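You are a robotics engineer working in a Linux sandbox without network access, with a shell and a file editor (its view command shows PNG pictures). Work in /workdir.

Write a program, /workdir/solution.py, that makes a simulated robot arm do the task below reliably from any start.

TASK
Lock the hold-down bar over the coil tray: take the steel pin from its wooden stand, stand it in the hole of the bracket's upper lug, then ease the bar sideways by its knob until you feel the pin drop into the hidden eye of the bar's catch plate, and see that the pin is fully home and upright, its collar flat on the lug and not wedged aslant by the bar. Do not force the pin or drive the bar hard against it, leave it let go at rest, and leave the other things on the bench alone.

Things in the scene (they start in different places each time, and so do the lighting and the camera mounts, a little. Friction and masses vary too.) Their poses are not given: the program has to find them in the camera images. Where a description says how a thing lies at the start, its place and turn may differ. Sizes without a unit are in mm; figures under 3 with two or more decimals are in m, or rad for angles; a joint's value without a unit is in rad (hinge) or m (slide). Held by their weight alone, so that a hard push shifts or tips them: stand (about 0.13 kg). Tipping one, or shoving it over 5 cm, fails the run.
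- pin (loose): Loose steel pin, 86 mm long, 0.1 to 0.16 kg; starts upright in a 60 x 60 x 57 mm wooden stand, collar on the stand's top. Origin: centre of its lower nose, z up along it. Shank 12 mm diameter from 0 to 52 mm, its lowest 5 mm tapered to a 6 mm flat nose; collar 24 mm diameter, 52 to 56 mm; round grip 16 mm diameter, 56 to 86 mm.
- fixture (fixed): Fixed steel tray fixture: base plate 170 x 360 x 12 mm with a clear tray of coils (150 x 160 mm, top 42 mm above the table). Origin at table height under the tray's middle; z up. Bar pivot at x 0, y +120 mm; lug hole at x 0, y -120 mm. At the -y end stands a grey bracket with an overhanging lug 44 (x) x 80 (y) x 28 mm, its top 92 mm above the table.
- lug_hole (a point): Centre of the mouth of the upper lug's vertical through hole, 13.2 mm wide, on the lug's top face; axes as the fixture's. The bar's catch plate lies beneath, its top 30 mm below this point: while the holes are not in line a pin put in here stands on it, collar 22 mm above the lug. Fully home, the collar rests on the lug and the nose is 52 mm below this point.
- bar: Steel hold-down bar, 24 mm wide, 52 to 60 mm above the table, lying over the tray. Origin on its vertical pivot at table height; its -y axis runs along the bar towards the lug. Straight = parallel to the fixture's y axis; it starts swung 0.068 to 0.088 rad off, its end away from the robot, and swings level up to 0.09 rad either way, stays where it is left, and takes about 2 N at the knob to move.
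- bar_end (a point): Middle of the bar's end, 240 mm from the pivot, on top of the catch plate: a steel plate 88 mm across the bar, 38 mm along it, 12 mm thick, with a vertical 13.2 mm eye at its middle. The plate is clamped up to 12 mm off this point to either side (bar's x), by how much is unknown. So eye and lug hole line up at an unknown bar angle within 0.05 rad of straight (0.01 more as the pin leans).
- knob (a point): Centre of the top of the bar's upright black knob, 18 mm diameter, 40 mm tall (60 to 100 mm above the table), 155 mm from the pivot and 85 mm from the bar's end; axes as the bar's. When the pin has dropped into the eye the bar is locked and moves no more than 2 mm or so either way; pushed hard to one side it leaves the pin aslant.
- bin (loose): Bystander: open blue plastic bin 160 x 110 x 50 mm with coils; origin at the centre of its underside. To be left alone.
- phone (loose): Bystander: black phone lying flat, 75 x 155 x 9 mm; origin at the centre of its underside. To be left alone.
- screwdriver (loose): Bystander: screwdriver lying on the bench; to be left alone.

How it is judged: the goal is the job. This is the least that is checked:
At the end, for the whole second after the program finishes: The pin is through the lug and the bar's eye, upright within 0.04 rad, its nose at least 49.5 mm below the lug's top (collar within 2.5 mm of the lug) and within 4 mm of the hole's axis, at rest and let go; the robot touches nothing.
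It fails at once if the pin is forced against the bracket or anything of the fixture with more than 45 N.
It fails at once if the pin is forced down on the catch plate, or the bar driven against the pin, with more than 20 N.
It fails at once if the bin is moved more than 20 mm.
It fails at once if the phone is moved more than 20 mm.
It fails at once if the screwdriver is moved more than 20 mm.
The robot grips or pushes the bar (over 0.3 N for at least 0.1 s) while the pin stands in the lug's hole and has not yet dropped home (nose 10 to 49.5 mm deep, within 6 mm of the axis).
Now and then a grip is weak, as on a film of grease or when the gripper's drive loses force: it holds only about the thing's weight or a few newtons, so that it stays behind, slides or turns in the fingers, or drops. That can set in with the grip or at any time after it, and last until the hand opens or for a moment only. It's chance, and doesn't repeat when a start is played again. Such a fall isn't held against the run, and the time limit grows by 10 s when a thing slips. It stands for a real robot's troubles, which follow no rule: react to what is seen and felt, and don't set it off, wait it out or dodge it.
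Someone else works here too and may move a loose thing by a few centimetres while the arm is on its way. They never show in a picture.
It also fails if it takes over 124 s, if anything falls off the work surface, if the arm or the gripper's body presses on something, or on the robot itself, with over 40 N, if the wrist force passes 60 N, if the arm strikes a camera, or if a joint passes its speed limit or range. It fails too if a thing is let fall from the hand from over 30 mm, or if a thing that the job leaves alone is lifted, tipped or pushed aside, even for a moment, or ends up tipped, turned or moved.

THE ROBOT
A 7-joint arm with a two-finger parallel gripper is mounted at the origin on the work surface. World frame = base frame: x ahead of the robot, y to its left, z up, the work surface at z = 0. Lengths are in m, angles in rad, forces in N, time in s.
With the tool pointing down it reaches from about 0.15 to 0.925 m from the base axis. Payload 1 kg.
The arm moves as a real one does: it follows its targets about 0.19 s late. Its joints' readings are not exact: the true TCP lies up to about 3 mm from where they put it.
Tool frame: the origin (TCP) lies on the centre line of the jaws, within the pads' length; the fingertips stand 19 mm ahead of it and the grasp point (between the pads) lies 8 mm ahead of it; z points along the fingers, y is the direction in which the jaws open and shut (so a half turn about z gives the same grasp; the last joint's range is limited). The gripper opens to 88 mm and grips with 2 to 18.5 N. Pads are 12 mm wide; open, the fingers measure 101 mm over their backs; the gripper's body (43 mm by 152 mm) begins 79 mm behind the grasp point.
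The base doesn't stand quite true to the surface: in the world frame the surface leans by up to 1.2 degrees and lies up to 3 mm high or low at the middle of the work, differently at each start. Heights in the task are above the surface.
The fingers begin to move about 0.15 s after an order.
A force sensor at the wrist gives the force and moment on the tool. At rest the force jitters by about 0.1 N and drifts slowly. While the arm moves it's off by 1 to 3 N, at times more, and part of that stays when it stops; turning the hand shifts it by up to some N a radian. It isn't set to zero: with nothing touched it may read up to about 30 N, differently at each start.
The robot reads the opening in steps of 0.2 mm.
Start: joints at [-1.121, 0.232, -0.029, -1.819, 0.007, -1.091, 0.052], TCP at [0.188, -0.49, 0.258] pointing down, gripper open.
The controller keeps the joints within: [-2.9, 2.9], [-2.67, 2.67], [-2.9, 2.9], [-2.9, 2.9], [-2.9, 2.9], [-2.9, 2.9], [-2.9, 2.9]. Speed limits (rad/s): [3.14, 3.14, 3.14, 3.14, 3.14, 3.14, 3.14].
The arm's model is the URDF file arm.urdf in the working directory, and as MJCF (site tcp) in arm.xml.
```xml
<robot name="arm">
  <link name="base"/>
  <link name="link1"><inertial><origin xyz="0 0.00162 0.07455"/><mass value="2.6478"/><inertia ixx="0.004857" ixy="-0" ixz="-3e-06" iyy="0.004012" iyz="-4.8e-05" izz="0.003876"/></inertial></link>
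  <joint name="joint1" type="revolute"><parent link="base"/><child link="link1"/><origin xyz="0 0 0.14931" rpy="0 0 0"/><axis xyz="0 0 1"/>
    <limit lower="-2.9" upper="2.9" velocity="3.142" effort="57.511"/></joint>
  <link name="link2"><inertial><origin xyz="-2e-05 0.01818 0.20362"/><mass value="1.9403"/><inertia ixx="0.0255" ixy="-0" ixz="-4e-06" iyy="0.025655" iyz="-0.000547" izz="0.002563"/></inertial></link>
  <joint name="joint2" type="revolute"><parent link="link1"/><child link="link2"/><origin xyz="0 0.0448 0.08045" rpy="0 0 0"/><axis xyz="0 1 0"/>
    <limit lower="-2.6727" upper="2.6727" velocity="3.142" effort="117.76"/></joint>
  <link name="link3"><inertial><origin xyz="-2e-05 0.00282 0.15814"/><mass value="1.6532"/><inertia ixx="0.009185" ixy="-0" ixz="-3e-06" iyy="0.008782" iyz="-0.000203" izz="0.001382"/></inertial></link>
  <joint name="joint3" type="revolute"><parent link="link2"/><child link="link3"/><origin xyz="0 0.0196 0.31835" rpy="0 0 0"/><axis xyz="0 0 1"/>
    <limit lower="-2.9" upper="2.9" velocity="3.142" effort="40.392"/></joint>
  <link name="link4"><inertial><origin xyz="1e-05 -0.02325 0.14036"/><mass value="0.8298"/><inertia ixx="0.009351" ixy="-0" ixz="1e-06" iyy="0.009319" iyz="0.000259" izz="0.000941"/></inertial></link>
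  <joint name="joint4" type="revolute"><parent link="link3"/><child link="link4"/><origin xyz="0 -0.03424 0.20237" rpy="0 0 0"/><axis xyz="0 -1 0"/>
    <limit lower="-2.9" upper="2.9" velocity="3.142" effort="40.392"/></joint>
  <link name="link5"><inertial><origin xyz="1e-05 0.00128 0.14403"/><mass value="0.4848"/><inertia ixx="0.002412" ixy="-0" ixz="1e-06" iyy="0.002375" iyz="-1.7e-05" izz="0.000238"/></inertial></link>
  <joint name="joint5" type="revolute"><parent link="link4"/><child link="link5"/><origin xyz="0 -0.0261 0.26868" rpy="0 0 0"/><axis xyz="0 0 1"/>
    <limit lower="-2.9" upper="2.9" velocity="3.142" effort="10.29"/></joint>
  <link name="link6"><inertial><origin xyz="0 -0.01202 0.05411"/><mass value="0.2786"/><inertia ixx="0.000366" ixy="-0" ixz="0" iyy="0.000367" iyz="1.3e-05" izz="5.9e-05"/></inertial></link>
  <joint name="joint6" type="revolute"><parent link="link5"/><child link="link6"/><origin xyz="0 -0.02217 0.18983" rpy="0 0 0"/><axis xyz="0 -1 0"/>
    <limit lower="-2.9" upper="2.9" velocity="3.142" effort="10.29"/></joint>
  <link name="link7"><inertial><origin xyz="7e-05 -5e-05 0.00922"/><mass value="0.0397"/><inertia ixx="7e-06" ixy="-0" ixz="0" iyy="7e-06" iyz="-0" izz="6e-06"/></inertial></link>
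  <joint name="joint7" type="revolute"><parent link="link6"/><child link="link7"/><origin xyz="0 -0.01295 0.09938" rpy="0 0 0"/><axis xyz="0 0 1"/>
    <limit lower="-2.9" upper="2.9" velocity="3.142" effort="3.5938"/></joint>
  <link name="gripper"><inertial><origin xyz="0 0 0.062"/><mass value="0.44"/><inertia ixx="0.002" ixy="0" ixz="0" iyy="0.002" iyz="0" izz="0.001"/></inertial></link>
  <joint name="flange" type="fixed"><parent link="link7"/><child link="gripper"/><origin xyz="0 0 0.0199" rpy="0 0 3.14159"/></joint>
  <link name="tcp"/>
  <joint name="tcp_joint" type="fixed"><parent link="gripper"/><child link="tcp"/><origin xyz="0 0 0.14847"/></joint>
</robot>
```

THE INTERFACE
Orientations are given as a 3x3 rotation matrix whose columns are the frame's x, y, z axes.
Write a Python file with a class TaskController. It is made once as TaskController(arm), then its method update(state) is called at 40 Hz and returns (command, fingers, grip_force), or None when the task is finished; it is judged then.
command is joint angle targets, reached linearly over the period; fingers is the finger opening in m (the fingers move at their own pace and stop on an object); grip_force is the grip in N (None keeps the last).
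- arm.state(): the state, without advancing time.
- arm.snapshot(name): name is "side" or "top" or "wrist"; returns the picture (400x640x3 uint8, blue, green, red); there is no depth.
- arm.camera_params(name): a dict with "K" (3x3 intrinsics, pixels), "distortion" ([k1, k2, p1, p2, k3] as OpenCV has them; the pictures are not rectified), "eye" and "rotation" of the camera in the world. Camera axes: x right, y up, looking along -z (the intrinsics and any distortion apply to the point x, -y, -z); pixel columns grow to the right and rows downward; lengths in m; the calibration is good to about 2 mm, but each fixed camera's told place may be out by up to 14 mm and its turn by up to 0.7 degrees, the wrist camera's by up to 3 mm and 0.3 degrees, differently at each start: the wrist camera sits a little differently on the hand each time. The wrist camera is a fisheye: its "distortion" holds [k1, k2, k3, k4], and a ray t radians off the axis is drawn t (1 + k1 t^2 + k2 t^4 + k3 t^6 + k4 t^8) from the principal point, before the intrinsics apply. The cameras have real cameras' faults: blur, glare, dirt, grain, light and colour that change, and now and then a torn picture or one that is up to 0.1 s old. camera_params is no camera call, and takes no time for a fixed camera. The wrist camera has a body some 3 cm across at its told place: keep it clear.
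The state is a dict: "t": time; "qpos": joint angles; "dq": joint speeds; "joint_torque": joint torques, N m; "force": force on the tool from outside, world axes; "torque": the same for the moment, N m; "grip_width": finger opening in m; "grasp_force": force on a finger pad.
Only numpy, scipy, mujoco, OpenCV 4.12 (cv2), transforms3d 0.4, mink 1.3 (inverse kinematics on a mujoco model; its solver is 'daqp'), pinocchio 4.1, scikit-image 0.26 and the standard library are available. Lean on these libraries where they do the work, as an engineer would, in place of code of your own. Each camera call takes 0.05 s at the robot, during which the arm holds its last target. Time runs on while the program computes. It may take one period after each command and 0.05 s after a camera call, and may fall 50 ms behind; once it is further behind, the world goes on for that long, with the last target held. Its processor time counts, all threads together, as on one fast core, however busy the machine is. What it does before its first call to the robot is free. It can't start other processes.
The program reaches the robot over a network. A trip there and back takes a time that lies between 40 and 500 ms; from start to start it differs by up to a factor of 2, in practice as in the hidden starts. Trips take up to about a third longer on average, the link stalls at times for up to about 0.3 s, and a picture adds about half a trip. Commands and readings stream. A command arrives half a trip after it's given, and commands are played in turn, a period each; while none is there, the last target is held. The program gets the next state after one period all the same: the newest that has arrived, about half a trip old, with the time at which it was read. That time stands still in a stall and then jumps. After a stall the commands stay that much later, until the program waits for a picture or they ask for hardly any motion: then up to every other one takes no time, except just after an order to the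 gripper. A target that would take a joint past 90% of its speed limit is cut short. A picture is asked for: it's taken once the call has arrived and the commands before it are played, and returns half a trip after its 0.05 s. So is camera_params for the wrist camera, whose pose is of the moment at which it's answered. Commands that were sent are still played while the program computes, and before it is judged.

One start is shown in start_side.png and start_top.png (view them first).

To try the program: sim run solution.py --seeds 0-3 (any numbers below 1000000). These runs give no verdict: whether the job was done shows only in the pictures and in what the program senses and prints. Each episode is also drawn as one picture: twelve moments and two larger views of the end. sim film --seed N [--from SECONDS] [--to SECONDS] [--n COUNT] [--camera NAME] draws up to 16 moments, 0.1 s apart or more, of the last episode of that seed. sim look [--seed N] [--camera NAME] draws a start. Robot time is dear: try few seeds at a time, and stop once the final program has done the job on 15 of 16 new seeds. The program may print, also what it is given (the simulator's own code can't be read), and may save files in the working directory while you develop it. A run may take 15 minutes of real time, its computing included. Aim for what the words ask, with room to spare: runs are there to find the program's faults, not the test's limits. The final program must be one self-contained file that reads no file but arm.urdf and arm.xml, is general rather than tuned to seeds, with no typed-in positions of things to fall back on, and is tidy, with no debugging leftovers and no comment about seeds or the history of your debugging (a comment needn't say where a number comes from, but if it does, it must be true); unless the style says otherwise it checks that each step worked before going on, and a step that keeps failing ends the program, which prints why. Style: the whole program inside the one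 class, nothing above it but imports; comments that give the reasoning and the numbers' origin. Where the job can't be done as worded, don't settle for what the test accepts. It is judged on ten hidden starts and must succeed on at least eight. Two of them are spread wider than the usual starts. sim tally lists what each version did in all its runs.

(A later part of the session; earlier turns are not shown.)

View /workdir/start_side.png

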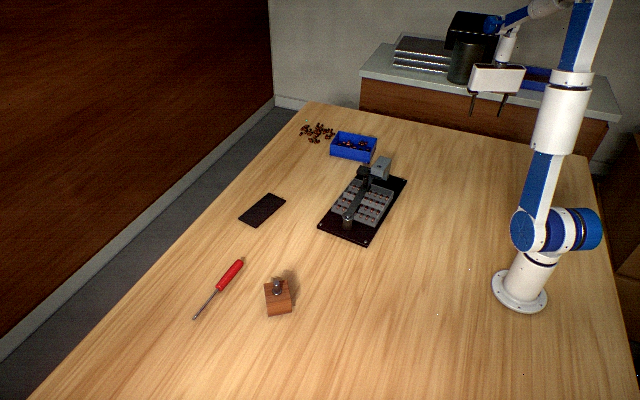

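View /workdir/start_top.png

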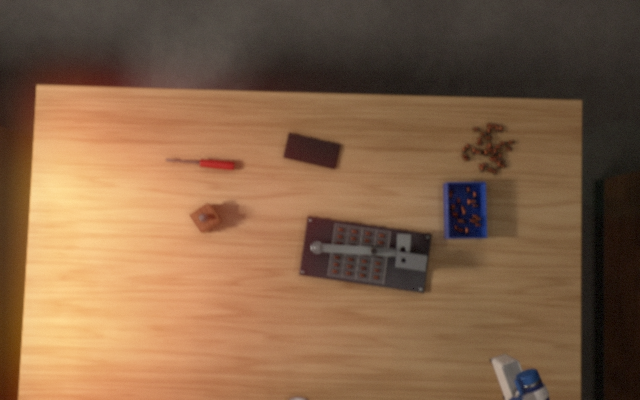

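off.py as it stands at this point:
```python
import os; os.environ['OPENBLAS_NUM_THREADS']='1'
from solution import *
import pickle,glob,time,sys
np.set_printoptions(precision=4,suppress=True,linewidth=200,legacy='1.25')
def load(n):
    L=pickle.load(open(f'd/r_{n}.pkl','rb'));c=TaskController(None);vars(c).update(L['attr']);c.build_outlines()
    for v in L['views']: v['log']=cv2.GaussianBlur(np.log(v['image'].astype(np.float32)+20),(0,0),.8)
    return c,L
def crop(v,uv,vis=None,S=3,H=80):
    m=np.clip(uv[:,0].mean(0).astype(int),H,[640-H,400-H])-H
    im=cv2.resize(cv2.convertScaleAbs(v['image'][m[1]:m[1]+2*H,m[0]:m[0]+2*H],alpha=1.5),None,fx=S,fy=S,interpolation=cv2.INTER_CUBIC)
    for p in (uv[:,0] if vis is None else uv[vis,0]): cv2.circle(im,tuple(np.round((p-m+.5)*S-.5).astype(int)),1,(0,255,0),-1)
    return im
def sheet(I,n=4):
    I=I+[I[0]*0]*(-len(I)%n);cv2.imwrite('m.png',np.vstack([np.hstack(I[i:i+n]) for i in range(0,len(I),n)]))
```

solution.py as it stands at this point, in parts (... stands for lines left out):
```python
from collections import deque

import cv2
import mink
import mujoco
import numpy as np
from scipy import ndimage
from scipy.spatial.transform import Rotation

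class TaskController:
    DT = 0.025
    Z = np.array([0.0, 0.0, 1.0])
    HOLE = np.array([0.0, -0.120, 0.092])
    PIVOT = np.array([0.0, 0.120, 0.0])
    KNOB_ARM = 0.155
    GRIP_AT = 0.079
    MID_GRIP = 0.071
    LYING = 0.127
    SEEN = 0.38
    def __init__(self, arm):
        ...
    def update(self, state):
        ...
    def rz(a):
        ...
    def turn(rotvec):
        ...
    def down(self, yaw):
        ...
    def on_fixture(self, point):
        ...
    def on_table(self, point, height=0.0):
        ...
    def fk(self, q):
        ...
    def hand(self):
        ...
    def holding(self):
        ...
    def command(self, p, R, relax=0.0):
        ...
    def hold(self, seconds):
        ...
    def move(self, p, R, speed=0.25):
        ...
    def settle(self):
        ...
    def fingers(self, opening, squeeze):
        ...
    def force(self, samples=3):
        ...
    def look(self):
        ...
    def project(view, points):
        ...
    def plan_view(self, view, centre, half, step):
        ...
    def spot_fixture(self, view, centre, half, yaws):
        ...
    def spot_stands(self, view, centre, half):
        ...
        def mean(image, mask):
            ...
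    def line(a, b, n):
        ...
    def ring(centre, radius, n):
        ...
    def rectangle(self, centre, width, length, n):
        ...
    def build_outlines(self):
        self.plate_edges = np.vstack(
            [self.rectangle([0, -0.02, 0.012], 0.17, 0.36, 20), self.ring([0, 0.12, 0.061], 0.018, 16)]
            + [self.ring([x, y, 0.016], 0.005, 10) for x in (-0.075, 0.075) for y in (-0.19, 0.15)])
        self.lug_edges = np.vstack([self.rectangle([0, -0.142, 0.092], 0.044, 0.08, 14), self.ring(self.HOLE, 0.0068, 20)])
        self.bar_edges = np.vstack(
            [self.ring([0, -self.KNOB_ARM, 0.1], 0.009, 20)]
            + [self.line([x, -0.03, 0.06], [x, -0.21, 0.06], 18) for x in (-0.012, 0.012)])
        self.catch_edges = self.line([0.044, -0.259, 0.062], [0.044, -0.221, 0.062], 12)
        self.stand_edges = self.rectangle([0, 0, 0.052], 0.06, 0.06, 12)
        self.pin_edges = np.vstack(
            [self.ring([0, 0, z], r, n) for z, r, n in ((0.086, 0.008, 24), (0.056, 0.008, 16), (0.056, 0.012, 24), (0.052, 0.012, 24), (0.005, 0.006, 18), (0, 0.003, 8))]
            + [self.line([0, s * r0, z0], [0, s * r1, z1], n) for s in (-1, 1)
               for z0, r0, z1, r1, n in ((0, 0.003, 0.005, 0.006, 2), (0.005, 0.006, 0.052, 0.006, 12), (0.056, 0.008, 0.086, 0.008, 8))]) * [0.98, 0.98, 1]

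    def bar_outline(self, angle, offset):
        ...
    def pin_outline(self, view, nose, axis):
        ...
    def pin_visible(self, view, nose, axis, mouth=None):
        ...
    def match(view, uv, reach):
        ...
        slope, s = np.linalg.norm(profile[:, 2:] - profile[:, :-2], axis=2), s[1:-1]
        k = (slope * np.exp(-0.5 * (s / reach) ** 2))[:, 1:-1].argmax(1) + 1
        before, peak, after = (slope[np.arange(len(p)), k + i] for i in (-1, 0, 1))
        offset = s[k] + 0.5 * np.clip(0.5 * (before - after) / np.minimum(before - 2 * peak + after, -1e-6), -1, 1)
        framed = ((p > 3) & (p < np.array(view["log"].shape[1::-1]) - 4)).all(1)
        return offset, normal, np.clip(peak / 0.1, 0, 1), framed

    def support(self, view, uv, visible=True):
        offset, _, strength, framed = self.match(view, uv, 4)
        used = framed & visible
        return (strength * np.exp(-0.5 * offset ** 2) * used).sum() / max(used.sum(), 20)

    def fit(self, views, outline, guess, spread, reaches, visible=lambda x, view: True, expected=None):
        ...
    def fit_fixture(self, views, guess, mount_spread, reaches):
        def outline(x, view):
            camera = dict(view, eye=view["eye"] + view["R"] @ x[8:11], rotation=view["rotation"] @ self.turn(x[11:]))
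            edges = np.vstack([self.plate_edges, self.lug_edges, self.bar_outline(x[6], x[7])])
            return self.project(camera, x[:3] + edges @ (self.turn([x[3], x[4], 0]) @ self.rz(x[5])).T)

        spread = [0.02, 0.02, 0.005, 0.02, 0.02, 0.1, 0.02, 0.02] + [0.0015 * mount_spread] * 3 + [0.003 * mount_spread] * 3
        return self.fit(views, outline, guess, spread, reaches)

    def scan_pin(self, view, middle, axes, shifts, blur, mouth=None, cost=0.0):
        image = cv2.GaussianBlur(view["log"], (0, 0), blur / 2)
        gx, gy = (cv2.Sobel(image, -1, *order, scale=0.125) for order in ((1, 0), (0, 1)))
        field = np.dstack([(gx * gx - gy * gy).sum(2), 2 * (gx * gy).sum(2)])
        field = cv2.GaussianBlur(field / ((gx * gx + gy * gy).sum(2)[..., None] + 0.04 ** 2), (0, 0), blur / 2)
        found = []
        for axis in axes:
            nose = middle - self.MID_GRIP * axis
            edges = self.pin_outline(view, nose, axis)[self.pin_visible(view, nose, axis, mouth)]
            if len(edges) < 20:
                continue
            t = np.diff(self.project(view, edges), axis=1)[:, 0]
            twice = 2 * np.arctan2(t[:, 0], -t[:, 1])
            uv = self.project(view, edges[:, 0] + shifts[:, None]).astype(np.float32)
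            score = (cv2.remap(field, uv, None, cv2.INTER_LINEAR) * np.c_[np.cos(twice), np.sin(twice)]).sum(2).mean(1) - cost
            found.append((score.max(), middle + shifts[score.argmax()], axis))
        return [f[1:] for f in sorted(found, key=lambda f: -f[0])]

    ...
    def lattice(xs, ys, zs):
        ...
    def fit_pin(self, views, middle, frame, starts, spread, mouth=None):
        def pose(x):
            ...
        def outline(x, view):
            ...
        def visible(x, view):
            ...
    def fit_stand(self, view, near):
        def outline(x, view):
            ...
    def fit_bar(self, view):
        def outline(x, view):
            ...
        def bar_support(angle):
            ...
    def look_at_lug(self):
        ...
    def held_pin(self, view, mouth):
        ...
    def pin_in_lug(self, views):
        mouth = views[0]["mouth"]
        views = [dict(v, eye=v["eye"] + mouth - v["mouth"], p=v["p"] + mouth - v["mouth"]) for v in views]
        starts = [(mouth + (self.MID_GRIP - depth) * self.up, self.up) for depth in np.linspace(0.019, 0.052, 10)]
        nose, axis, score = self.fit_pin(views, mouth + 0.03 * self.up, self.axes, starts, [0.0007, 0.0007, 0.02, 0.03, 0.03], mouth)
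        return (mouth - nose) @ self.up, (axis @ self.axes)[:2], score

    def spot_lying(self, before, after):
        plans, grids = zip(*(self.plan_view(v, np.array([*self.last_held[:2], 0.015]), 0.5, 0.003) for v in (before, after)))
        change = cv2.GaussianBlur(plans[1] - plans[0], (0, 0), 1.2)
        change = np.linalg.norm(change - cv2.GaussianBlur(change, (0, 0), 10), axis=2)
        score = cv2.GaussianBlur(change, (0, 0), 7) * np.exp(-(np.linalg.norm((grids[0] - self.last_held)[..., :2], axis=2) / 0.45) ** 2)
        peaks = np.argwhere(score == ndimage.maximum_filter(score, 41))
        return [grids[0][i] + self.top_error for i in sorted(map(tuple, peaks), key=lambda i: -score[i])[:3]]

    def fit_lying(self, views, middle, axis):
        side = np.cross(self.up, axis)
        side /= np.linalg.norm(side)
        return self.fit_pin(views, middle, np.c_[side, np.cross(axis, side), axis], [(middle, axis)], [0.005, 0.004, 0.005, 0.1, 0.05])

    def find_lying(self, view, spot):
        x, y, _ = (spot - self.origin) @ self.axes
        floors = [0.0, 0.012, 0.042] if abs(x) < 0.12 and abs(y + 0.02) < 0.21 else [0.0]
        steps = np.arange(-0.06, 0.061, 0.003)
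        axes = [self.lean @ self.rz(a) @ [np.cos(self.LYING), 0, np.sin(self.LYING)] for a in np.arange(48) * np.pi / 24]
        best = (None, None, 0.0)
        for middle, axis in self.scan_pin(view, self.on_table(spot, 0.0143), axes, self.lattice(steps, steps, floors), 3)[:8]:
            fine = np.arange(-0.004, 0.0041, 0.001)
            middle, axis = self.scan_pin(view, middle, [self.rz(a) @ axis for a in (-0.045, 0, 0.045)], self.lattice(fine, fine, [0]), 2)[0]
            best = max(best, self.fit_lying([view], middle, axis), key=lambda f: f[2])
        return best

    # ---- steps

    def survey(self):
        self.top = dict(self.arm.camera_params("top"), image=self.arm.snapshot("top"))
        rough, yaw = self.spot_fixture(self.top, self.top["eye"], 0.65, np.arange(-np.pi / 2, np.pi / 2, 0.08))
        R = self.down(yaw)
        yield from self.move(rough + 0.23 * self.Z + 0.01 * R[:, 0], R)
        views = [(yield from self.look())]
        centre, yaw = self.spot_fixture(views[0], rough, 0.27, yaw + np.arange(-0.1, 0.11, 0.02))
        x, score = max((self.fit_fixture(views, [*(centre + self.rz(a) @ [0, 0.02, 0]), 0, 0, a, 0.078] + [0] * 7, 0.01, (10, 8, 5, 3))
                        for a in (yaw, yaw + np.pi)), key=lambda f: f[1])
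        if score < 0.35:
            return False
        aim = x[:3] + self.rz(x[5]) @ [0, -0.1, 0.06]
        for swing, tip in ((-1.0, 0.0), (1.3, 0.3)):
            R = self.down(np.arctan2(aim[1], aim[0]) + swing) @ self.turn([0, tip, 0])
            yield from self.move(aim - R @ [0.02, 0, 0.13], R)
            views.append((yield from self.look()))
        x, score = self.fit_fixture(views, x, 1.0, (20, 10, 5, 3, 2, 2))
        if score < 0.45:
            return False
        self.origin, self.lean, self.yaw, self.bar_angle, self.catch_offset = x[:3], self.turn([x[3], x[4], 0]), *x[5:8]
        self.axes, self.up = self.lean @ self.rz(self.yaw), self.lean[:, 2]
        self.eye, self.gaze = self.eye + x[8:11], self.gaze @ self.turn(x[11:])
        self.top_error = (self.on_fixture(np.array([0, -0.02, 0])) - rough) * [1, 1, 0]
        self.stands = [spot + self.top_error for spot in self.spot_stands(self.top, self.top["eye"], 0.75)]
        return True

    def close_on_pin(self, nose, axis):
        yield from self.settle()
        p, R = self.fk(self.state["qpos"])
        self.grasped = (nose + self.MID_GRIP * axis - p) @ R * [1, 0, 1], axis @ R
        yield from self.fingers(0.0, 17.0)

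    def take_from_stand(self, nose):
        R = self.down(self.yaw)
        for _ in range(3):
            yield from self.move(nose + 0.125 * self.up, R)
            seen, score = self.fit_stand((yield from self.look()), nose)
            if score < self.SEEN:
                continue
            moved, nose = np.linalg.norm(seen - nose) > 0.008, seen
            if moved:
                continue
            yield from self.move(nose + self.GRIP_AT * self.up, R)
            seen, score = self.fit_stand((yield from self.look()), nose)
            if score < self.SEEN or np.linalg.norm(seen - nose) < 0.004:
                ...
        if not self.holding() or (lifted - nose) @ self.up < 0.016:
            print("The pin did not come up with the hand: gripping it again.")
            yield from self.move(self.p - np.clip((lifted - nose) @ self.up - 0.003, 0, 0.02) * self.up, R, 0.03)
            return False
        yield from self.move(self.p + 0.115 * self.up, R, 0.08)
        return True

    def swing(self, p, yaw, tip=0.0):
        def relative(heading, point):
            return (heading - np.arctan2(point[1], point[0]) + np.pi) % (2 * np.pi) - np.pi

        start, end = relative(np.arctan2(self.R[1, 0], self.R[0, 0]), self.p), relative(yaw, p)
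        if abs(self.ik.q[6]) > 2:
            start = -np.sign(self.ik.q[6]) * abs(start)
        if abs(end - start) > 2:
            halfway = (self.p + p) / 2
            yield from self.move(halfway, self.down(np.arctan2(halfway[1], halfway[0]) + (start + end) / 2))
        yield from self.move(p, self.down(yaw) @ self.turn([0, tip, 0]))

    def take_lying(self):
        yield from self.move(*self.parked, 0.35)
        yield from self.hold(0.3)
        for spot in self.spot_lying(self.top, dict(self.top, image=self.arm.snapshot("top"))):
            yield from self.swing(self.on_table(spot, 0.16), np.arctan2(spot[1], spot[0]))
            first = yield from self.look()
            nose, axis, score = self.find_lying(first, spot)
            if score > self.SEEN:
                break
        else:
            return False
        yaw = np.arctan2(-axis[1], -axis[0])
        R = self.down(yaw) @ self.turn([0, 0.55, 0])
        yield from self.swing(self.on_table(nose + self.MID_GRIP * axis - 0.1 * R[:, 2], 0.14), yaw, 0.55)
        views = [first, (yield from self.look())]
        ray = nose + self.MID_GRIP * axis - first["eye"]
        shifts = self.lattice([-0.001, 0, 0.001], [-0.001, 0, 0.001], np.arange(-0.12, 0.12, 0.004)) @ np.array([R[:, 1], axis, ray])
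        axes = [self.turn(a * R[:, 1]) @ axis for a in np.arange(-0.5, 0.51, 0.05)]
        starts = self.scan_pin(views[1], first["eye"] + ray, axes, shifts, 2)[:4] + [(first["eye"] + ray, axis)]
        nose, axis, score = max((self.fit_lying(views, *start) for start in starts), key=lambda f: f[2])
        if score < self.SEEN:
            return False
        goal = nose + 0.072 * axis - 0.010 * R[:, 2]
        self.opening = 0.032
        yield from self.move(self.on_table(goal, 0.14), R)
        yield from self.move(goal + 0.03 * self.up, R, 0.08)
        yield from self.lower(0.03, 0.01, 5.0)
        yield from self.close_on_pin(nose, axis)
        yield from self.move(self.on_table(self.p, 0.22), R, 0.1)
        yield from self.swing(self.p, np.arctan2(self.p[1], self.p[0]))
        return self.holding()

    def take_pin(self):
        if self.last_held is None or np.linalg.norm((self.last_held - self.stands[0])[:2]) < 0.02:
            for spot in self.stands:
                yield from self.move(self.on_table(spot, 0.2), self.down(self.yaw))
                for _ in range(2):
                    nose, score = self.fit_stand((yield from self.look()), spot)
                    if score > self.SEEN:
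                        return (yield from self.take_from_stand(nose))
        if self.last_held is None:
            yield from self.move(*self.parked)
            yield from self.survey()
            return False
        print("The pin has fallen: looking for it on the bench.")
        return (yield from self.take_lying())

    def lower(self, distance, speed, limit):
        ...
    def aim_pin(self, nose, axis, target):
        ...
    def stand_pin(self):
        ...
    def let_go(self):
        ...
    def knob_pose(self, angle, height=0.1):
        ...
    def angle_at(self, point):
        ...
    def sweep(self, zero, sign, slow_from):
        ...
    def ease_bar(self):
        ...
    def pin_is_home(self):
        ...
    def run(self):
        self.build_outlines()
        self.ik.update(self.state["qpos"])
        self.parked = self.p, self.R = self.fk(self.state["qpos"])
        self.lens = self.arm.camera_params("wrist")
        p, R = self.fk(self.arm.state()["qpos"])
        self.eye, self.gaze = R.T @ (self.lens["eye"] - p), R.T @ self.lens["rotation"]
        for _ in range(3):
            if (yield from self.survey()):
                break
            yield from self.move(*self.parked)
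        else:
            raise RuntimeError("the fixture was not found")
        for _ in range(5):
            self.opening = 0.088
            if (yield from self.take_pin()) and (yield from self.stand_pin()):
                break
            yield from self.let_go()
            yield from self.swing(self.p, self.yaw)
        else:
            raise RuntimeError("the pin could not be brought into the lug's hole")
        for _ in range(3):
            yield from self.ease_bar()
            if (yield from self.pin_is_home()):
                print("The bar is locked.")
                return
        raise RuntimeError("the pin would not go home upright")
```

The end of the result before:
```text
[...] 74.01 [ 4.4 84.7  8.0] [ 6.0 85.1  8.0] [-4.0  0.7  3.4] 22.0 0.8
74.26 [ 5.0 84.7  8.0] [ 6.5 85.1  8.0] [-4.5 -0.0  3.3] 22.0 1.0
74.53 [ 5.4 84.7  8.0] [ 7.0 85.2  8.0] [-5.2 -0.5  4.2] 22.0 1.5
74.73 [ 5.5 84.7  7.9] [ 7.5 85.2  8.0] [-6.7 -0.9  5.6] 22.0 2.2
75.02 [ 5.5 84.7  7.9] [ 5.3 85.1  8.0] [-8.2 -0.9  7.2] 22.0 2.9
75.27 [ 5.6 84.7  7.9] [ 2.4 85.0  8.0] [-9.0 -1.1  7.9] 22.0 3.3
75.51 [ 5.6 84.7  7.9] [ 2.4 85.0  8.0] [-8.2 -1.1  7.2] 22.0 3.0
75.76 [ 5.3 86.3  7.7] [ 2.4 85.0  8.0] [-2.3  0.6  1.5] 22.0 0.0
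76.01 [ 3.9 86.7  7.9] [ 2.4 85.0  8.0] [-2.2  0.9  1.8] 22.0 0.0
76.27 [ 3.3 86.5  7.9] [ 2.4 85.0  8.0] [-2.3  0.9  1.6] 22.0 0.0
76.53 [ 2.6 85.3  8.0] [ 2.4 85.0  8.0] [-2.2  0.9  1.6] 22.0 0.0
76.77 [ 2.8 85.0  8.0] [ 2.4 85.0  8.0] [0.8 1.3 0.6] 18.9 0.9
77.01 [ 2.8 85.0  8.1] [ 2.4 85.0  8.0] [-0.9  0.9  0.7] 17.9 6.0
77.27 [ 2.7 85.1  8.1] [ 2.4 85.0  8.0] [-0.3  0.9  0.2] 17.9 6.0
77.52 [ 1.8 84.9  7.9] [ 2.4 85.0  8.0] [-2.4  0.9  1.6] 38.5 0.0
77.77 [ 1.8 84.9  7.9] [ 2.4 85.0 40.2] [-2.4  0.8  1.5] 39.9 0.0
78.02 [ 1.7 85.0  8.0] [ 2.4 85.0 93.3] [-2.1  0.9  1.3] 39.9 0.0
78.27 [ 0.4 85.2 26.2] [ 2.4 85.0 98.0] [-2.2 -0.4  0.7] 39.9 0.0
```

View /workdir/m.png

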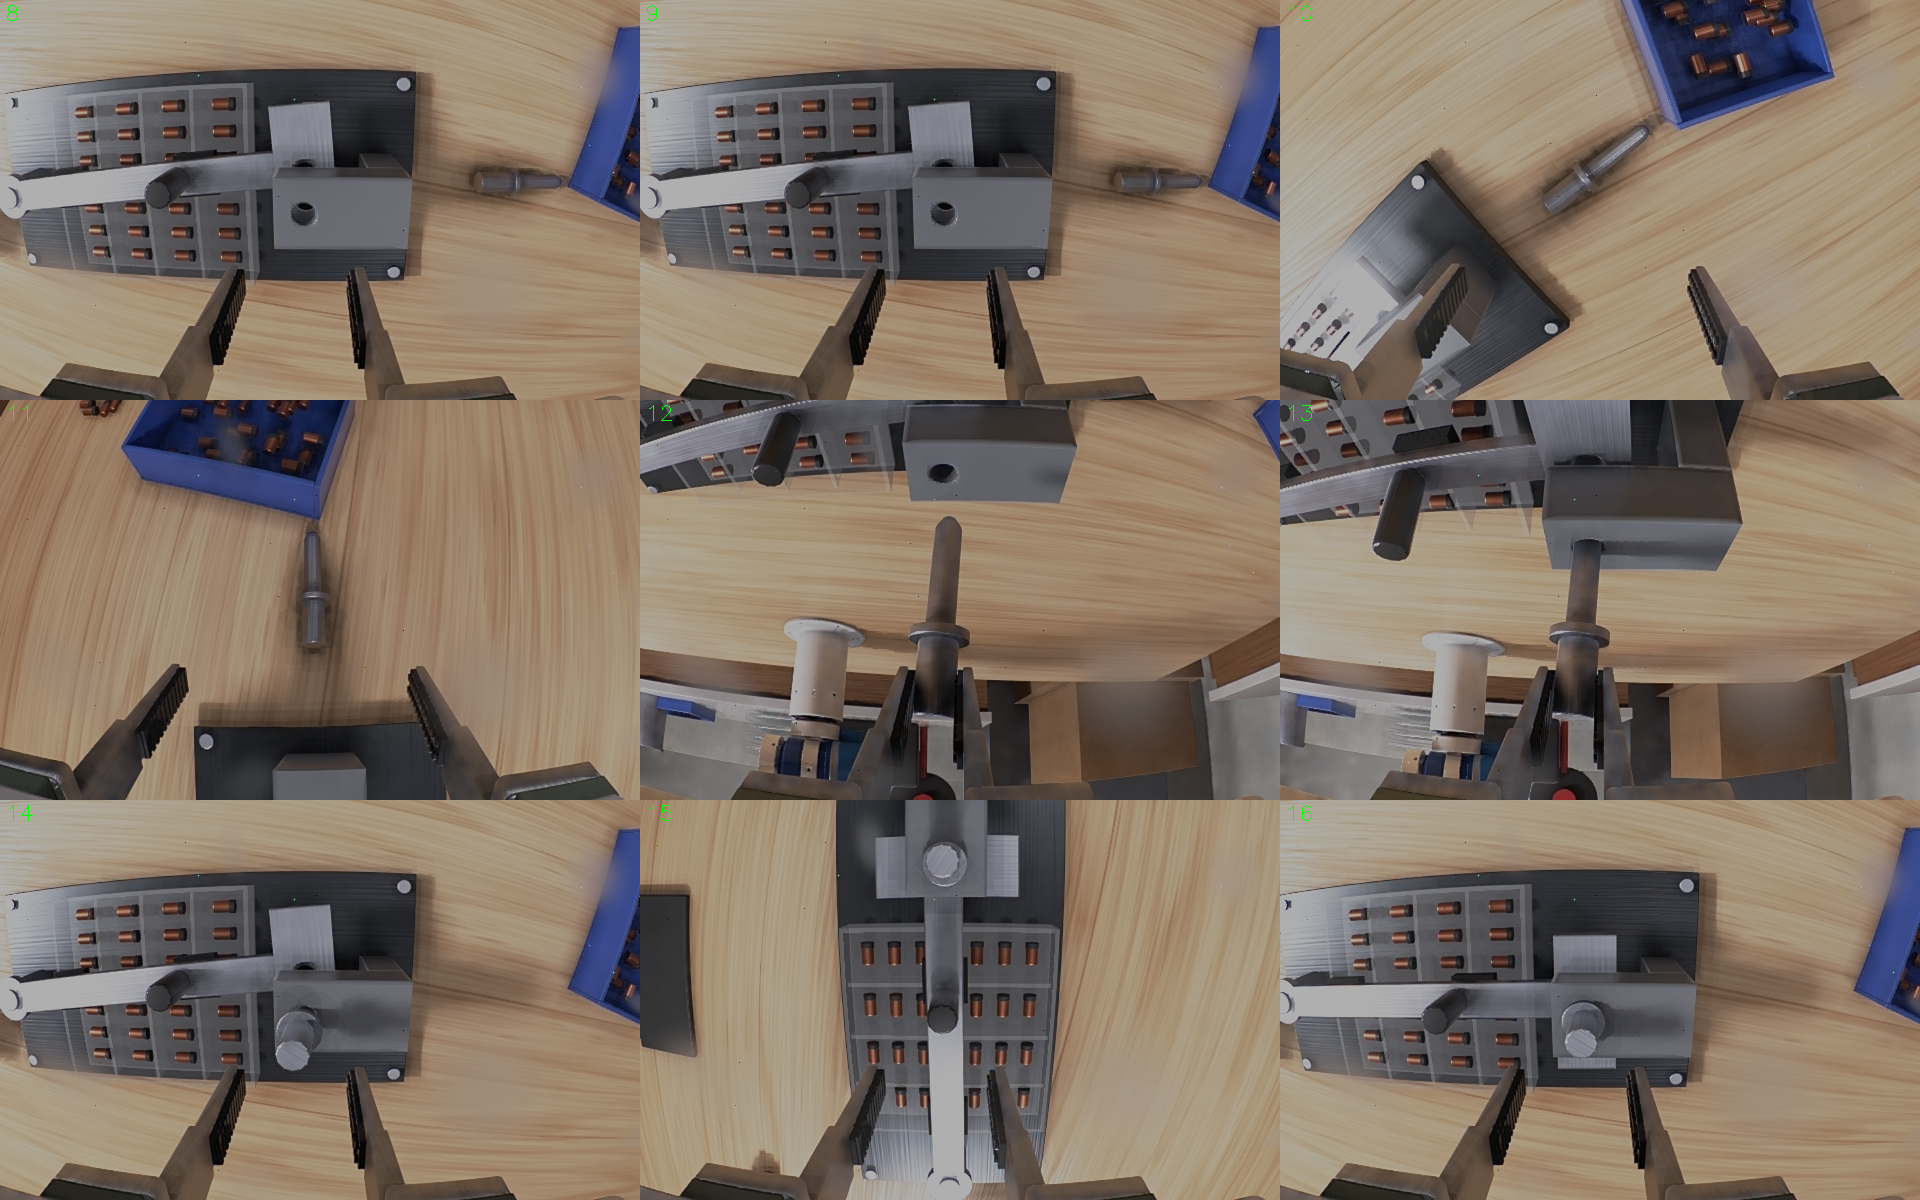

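```bash
cd /workdir; python - <<'E'
s=open('solution.py').read()
def rep(a,b):
    global s
    assert s.count(a)==1,a
    s=s.replace(a,b)
def block(a,b,new):
    global s
    s=s[:s.index("    def "+a+"(")]+new+s[s.index(b):]
block('spot_lying','    # ---- steps','''    def spot_lying(self, before, after):
        plans, (grid, _) = zip(*(self.plan_view(v, np.array([*self.last_held[:2], 0.035]), 0.5, 0.003) for v in (before, after)))
        grid = grid + self.top_error
        change = cv2.GaussianBlur(plans[1] - plans[0], (0, 0), 1.2)
        change = np.linalg.norm(change - cv2.GaussianBlur(change, (0, 0), 10), axis=2)
        change *= np.linalg.norm((grid - self.stands[0])[..., :2], axis=2) > 0.03
        score = cv2.GaussianBlur(change, (0, 0), 7) * np.exp(-(np.linalg.norm((grid - self.last_held)[..., :2], axis=2) / 0.45) ** 2)
        peaks = np.argwhere(score == ndimage.maximum_filter(score, 31))
        return [grid[i] for i in sorted(map(tuple, peaks), key=lambda i: -score[i])[:3]]

    def likeness(self, views, nose, axis):
        parts = [[self.support(v, self.project(v, self.pin_outline(v, nose, axis)), shown & (self.pin_parts == part), 4) for part in range(7)]
                 for v in views for shown in [self.pin_visible(v, nose, axis)]]
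        return np.exp(np.log(np.mean(parts, axis=0) + 0.01).mean())

    def find_lying(self, views, spot):
        def direction(yaw, pitch):
            return self.lean @ self.rz(yaw) @ [np.cos(pitch), 0, np.sin(pitch)]

        steps, fine = np.arange(-0.03, 0.031, 0.003), np.arange(-0.004, 0.0041, 0.001)
        cluttered = self.relief(spot + self.lattice(2 * steps, 2 * steps, [0])).max() > 0
        shifts = self.lattice(steps, steps, [0, 0.025, 0.05] if cluttered else [0])
        axes = [direction(yaw, self.LYING) for yaw in np.arange(48) * np.pi / 24]
        best = (None, None, 0.0)
        for middle, axis in self.scan_pin(views[0], self.on_table(spot, 0.012), axes, shifts, 3, about=0.05)[:12]:
            yaw, ray = np.arctan2(axis[1], axis[0]), middle - views[0]["eye"]
            middle, axis = self.scan_pin(views[0], middle, [direction(yaw + a, self.LYING) for a in (-0.045, 0, 0.045)], self.lattice(fine, fine, [0]), 2)[0]
            ray /= np.linalg.norm(ray)
            side = np.cross(self.up, axis) / np.cos(self.LYING)
            shifts = self.lattice([0], [-0.002, 0, 0.002], np.arange(-0.04, 0.04, 0.0015)) @ np.array([side, axis, ray])
            axes = [self.turn(a * np.cross(ray, axis)) @ axis for a in np.arange(-0.6, 0.61, 0.06)]
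            for start in self.scan_pin(views[1], middle, axes, shifts, 2)[:1]:
                nose, along, _ = self.fit_pin(views, start[0], np.c_[side, np.cross(axis, side), axis], [start], [0.005, 0.005, 0.005, 0.2, 0.2])
                best = max(best, (nose, along, self.likeness(views, nose, along)), key=lambda f: f[2])
        return best

    def relief(self, points):
        local = (points - self.origin) @ self.axes
        x, y, _ = local.T
        across, along, _ = ((local - self.PIVOT) @ self.rz(self.bar_angle)).T
        solids = [
            (0.012, (abs(x) < 0.085) & (abs(y + 0.02) < 0.18)),
            (0.042, (abs(x) < 0.075) & (abs(y) < 0.08)),
            (0.092, (abs(x) < 0.024) & (abs(y + 0.142) < 0.042)),
            (0.060, (abs(across) < 0.013) & (abs(along + 0.12) < 0.12)),
            (0.062, (abs(across - self.catch_offset) < 0.045) & (abs(along + 0.24) < 0.02)),
            (0.070, np.hypot(across, along) < 0.02),
            (0.100, np.hypot(across, along + self.KNOB_ARM) < 0.011),
            (0.057, np.linalg.norm((points - self.stands[0])[:, :2], axis=1) < 0.04)]
        return np.max([height * covered for height, covered in solids], axis=0)

    def plan_grasp(self, nose, axis):
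        def box(half, y0, y1, z0, z1):
            ys = np.linspace(y0, y1, 2 + int((y1 - y0) / 0.01))
            return self.lattice([-half, 0, half], np.r_[-ys, ys], np.linspace(z0, z1, 6))

        yaw, pitch = np.arctan2(-axis[1], -axis[0]), np.arcsin(axis @ self.up)
        for roll, short, opening, slant in product((0, 0.3, -0.3, 0.6, -0.6), (0, 0.002, 0.004), (0.032, 0.023), (0.9, 0.7, 1.1, 0.5, 1.25)):
            tip, y = np.pi / 2 - pitch - slant, opening / 2
            R = self.turn(roll * axis) @ self.down(yaw) @ self.turn([0, tip, 0])
            p = nose + 0.073 * axis - (0.01 + short) * R[:, 2]
            hand = p + np.vstack([box(0.006, y, y + 0.007, -0.04, 0.019), box(0.015, y, y + 0.045, -0.071, -0.04), box(0.023, 0, 0.078, -0.13, -0.071)]) @ R.T
            if ((hand - self.origin) @ self.up - self.relief(hand)).min() > 0.002:
                return p, R, opening
        raise RuntimeError("the fallen pin lies where the fingers cannot get at it")

''')
block('take_lying','    def take_pin','''    def take_lying(self):
        yield from self.move(*self.parked, 0.35)
        yield from self.hold(0.3)
        for spot in self.spot_lying(self.top, dict(self.top, image=self.arm.snapshot("top"))):
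            R, views = self.down(np.arctan2(spot[1], spot[0])), []
            for sideways in (0.04, -0.055):
                yield from self.move(self.on_table(spot, 0.16) + R @ [-0.02, sideways, 0], R)
                views.append((yield from self.look()))
            nose, axis, score = self.find_lying(views, spot)
            if score > 0.45:
                break
        else:
            return False
        goal, R, self.opening = self.plan_grasp(nose, axis)
        yield from self.swing(self.on_table(goal, 0.16), R)
        yield from self.move(goal + 0.014 * self.up, R, 0.07)
        yield from self.lower(0.014, 0.005, 4.0)
        yield from self.close_on_pin(nose, axis)
        yield from self.move(self.on_table(self.p, 0.22), R, 0.1)
        yield from self.swing(self.p, self.down(np.arctan2(self.p[1], self.p[0])))
        return self.holding()

''')
rep("def swing(self, p, yaw, tip=0.0):","def swing(self, p, R):")
rep("""def relative(heading, point):
            return (heading -""","""def relative(frame, point):
            return (np.arctan2(frame[1, 0], frame[0, 0]) -""")
rep("relative(np.arctan2(self.R[1, 0], self.R[0, 0]), self.p), relative(yaw, p)","relative(self.R, self.p), relative(R, p)")
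rep("self.move(p, self.down(yaw) @ self.turn([0, tip, 0]))","self.move(p, R)")
rep("self.swing(self.p, self.yaw)","self.swing(self.p, self.down(self.yaw))")
rep("mouth=None, cost=0.0):","mouth=None, cost=0.0, about=MID_GRIP):")
rep("""            nose = middle - self.MID_GRIP * axis
            edges""","""            nose = middle - about * axis
            edges""")
rep("middle + shifts[score.argmax()], axis)","nose + self.MID_GRIP * axis + shifts[score.argmax()], axis)")
rep("def support(self, view, uv, visible=True):","def support(self, view, uv, visible=True, fewest=20):")
rep("max(used.sum(), 20)","max(used.sum(), fewest)")
rep("from collections import deque\n","from collections import deque\nfrom itertools import product\n")
rep(" * [0.98, 0.98, 1]\n",""" * [0.98, 0.98, 1]
        self.pin_parts = np.repeat([0, 1, 2, 3, 4, 2, 5, 6], [24, 64, 28, 12, 8, 2, 12, 8])
""")
open('solution.py','w').write(s)
E
cat > stop.py <<'E'
    def plan_grasp(s,*a):
        print('plan',super().plan_grasp(*a)); raise RuntimeError('test ends')
E
cat solution.py hook.py inj.py stop.py > devi.py; sim run devi.py --seeds 6,7,9,10 | grep -v -E "fit_fix|fit_stand"
cat > t4.py <<'E'
from off import *
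I=[]
for f in sorted(glob.glob('d/r_*'),key=os.path.getmtime)[-int(sys.argv[1]):]:
    c,L=load(f[4:-4]);V=L['views'];print(f)
    for name,i,r in L['calls']:
        if name=='spot_lying': sp=list(r)
        if name=='find_lying' and len(I)<16:
            t=time.time();no,ax,s=c.find_lying(V[i-1:i+1],sp.pop(0));print(i,(no-c.origin)@c.axes,ax,s,time.time()-t)
            for v in V[i-1:i+1]: I.append(crop(v,c.project(v,c.pin_outline(v,no,ax)),c.pin_visible(v,no,ax),2,120))
sheet(I)
E
python t4.py 4
```

View /workdir/m.png

```text
seed 6: ran (119.62 s, 22.12 s of it while the program computed)
  peaks (forces smoothed over 0.04 s; joint_speed as a share of its limit): {'wrist_N': 1.32, 'joint_speed': 0.69}
  printed:
     22.2 v6 held_pin [0.4762 0.2565 0.0269] | [-0.0152 -0.0013  0.9999] | 0.6148
    INJECT 24.75 0.4895620151722415
     27.0 v7 fit_bar [ 0.5164 -0.1747  0.0945] | 0.0891 | 0.8120
    The pin has fallen: looking for it on the bench.
     30.1 v7 spot_lying [ 0.4984 -0.0642  0.035 ] | [ 0.5554 -0.2142  0.035 ] | [ 0.5524 -0.3822  0.035 ]
     36.1 v9 find_lying [ 0.5508 -0.0322  0.0277] | [-1.      0.0048 -0.0051] | 0.3579
     42.2 v11 find_lying [ 0.5311 -0.2511  0.0753] | [ 0.0656  0.9933 -0.0953] | 0.3871
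     48.2 v13 find_lying [ 0.6083 -0.399  -0.0042] | [-0.9947  0.0696  0.0762] | 0.4244
    The pin has fallen: looking for it on the bench.
     52.3 v13 spot_lying [ 0.4984 -0.0642  0.035 ] | [ 0.5644 -0.2142  0.035 ] | [ 0.5704 -0.3822  0.035 ]
     58.4 v15 find_lying [ 0.4454 -0.0473 -0.003 ] | [ 0.1591 -0.8934  0.4202] | 0.3690
     64.3 v17 find_lying [ 0.5133 -0.2428  0.0344] | [ 0.9303 -0.1083 -0.3505] | 0.3974
     70.9 v19 find_lying [ 0.5954 -0.411  -0.0031] | [-0.9101  0.2266  0.3471] | 0.4217
    The pin has fallen: looking for it on the bench.
     75.3 v19 spot_lying [ 0.4984 -0.0642  0.035 ] | [ 0.5734 -0.2142  0.035 ] | [ 0.5914 -0.3852  0.035 ]
     81.3 v21 find_lying [ 0.4463 -0.0479  0.0005] | [ 0.1883 -0.8589  0.4764] | 0.3882
     87.5 v23 find_lying [ 0.5707 -0.2474  0.0795] | [-0.3801  0.891  -0.2482] | 0.3614
     93.3 v25 find_lying [ 0.5684 -0.4639  0.0341] | [ 0.0156  0.9893 -0.1452] | 0.3823
    The pin has fallen: looking for it on the bench.
     98.0 v25 spot_lying [ 0.4984 -0.0642  0.035 ] | [ 0.5584 -0.2172  0.035 ] | [ 0.5344 -0.3852  0.035 ]
    104.2 v27 find_lying [ 0.4454 -0.0471 -0.0028] | [ 0.1536 -0.8981  0.4121] | 0.3711
    110.6 v29 find_lying [ 0.5097 -0.2442  0.0288] | [ 0.9986 -0.0349 -0.0401] | 0.4040
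    116.6 v31 find_lying [ 0.5332 -0.4635  0.0207] | [ 0.2946  0.9312 -0.2146] | 0.4900
    Stopped at 115.8 s: the fallen pin lies where the fingers cannot get at it
    saved d/r_80649.pkl
seed 7: stopped at 124.01 s: out of time (124.01 s, 19.38 s of it while the program computed)
  peaks (forces smoothed over 0.04 s; joint_speed as a share of its limit): {'wrist_N': 1.59, 'joint_speed': 0.65}
  printed:
     22.0 v6 held_pin [0.4373 0.2623 0.029 ] | [-0.0317 -0.0143  0.9994] | 0.7006
    INJECT 24.7167 0.517569688204741
     27.0 v7 fit_bar [ 0.4916 -0.2472  0.0886] | 0.0788 | 0.7525
    The pin has fallen: looking for it on the bench.
     30.0 v7 spot_lying [ 0.4716 -0.2117  0.035 ] | [0.4206 0.2113 0.035 ] | [ 0.0696 -0.5417  0.035 ]
     35.7 v9 find_lying [ 0.5067 -0.2036  0.006 ] | [-0.9537  0.1841  0.238 ] | 0.3493
     42.1 v11 find_lying [0.4051 0.2578 0.0356] | [ 0.8663 -0.4903  0.0957] | 0.2776
     50.6 v13 find_lying [ 0.0727 -0.5286  0.0201] | [ 0.0069 -0.9794  0.2019] | 0.2931
    The pin has fallen: looking for it on the bench.
     54.8 v13 spot_lying [ 0.4716 -0.2147  0.035 ] | [0.4206 0.2113 0.035 ] | [ 0.0696 -0.5477  0.035 ]
     60.5 v15 find_lying [ 0.5066 -0.2026  0.0053] | [-0.9594  0.1737  0.2221] | 0.3475
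     66.5 v17 find_lying [0.4682 0.2661 0.0278] | [-0.4619 -0.8743  0.1491] | 0.2750
     75.1 v19 find_lying [ 0.0726 -0.5325  0.0212] | [ 0.008  -0.9817  0.1902] | 0.2844
    The pin has fallen: looking for it on the bench.
     79.5 v19 spot_lying [ 0.4716 -0.2117  0.035 ] | [0.4236 0.2083 0.035 ] | [ 0.5256 -0.4127  0.035 ]
     85.0 v21 find_lying [ 0.5064 -0.2035  0.005 ] | [-0.9518  0.1818  0.2469] | 0.3509
     91.5 v23 find_lying [0.4047 0.2581 0.0339] | [ 0.869  -0.4911  0.0603] | 0.2665
     99.2 v25 find_lying [ 0.5374 -0.4909  0.0211] | [-0.1092  0.9565 -0.2706] | 0.4416
    The pin has fallen: looking for it on the bench.
    102.9 v25 spot_lying [ 0.4716 -0.2147  0.035 ] | [ 0.0726 -0.5417  0.035 ] | [0.4206 0.2083 0.035 ]
    108.5 v27 find_lying [ 0.5067 -0.2001  0.0033] | [-0.9585  0.1414  0.2475] | 0.3648
    115.7 v29 find_lying [ 0.073  -0.531   0.0194] | [ 0.0099 -0.9807  0.1954] | 0.2827
    saved d/r_32551.pkl
    123.3 v31 find_lying [0.4052 0.2578 0.0344] | [ 0.8621 -0.492   0.1211] | 0.2818
seed 9: ran (101.72 s, 17.52 s of it while the program computed)
  peaks (forces smoothed over 0.04 s; joint_speed as a share of its limit): {'wrist_N': 14.71, 'joint_speed': 0.67}
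  printed:
     20.5 v6 held_pin [0.4977 0.3557 0.0055] | [0.2031 0.0346 0.9786] | 0.7400
    The pin did not come up with the hand: gripping it again.
     30.2 v10 held_pin [0.5091 0.3541 0.0252] | [0.0198 0.012  0.9997] | 0.6880
    INJECT 32.875 0.6699431155890732
     34.7 v11 fit_bar [ 0.4972 -0.0769  0.0948] | 0.0829 | 0.7951
    The pin has fallen: looking for it on the bench.
     37.8 v11 spot_lying [0.5202 0.0757 0.035 ] | [ 0.4572 -0.1223  0.035 ] | [ 0.5502 -0.1133  0.035 ]
     43.7 v13 find_lying [ 0.481   0.064  -0.0077] | [ 0.4441 -0.5479  0.7089] | 0.3726
     49.3 v15 find_lying [ 0.4021 -0.0962 -0.0179] | [ 0.393  -0.7892  0.4719] | 0.2610
     54.1 v17 find_lying [ 0.532  -0.1466  0.0578] | [-0.1279  0.9893 -0.0705] | 0.3671
    The pin has fallen: looking for it on the bench.
     58.5 v17 spot_lying [0.5202 0.0757 0.035 ] | [ 0.4632 -0.1283  0.035 ] | [ 0.5532 -0.1103  0.035 ]
     64.5 v19 find_lying [0.5316 0.095  0.0194] | [ 0.1683 -0.8921  0.4192] | 0.3696
     70.4 v21 find_lying [ 0.5299 -0.1366  0.0437] | [-0.8164 -0.0434  0.5758] | 0.2316
     75.9 v23 find_lying [ 0.5075 -0.1504  0.0137] | [ 0.979   0.1914 -0.0708] | 0.3656
    The pin has fallen: looking for it on the bench.
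     80.4 v23 spot_lying [0.5232 0.0757 0.035 ] | [ 0.4602 -0.1193  0.035 ] | [ 0.5472 -0.1133  0.035 ]
     86.2 v25 find_lying [ 0.481   0.0641 -0.0071] | [ 0.4479 -0.551   0.7041] | 0.3692
     92.2 v27 find_lying [ 0.4916 -0.1454  0.09  ] | [-0.1343  0.9905 -0.0296] | 0.2205
     97.7 v29 find_lying [ 0.5318 -0.1467  0.0572] | [-0.1213  0.9909 -0.0584] | 0.3683
    Stopped at 100.0 s: the pin could not be brought into the lug's hole
    saved d/r_86061.pkl
seed 10: ran (40.1 s, 2.6 s of it while the program computed)
  peaks (forces smoothed over 0.04 s; joint_speed as a share of its limit): {'wrist_N': 1.49, 'joint_speed': 0.68}
  printed:
     21.6 v6 held_pin [0.4603 0.4136 0.0307] | [-0.0046 -0.0044  1.    ] | 0.6629
    INJECT 23.5333 0.011607520456370748
     27.3 v7 fit_bar [ 0.4923 -0.2791  0.0918] | 0.0779 | 0.7835
    The pin has fallen: looking for it on the bench.
     30.2 v7 spot_lying [0.4249 0.2862 0.035 ] | [0.1969 0.8682 0.035 ] | [0.4669 0.8682 0.035 ]
     37.1 v9 find_lying [0.4076 0.2326 0.0173] | [0.2133 0.9747 0.0662] | 0.6436
    plan (array([0.4246, 0.3092, 0.0303]), array([[-0.1644, -0.9767, -0.138 ],
           [-0.8062,  0.2136, -0.5517],
           [ 0.5683,  0.0206, -0.8226]]), 0.032)
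    Stopped at 36.4 s: test ends
    saved d/r_9101.pkl
seed 6 drawn, picture: /workdir/pics/film_25_6.png
seed 7 drawn, picture: /workdir/pics/film_25_7.png
seed 9 drawn, picture: /workdir/pics/film_25_9.png
seed 10 drawn, picture: /workdir/pics/film_25_10.png
4 run
d/r_9101.pkl
Traceback (most recent call last):
  File "/workdir/t4.py", line 8, in <module>
    t=time.time();no,ax,s=c.find_lying(V[i-1:i+1],sp.pop(0));print(i,(no-c.origin)@c.axes,ax,s,time.time()-t)
                          ~~~~~~~~~~~~^^^^^^^^^^^^^^^^^^^^^^
  File "/workdir/solution.py", line 421, in find_lying
    cluttered = self.relief(spot + self.lattice(2 * steps, 2 * steps, [0])).max() > 0
                ~~~~~~~~~~~^^^^^^^^^^^^^^^^^^^^^^^^^^^^^^^^^^^^^^^^^^^^^^^^
  File "/workdir/solution.py", line 449, in relief
    (0.057, np.linalg.norm((points - self.stands[0])[:, :2], axis=1) < 0.04)]
                                     ^^^^^^^^^^^
AttributeError: 'TaskController' object has no attribute 'stands'
```

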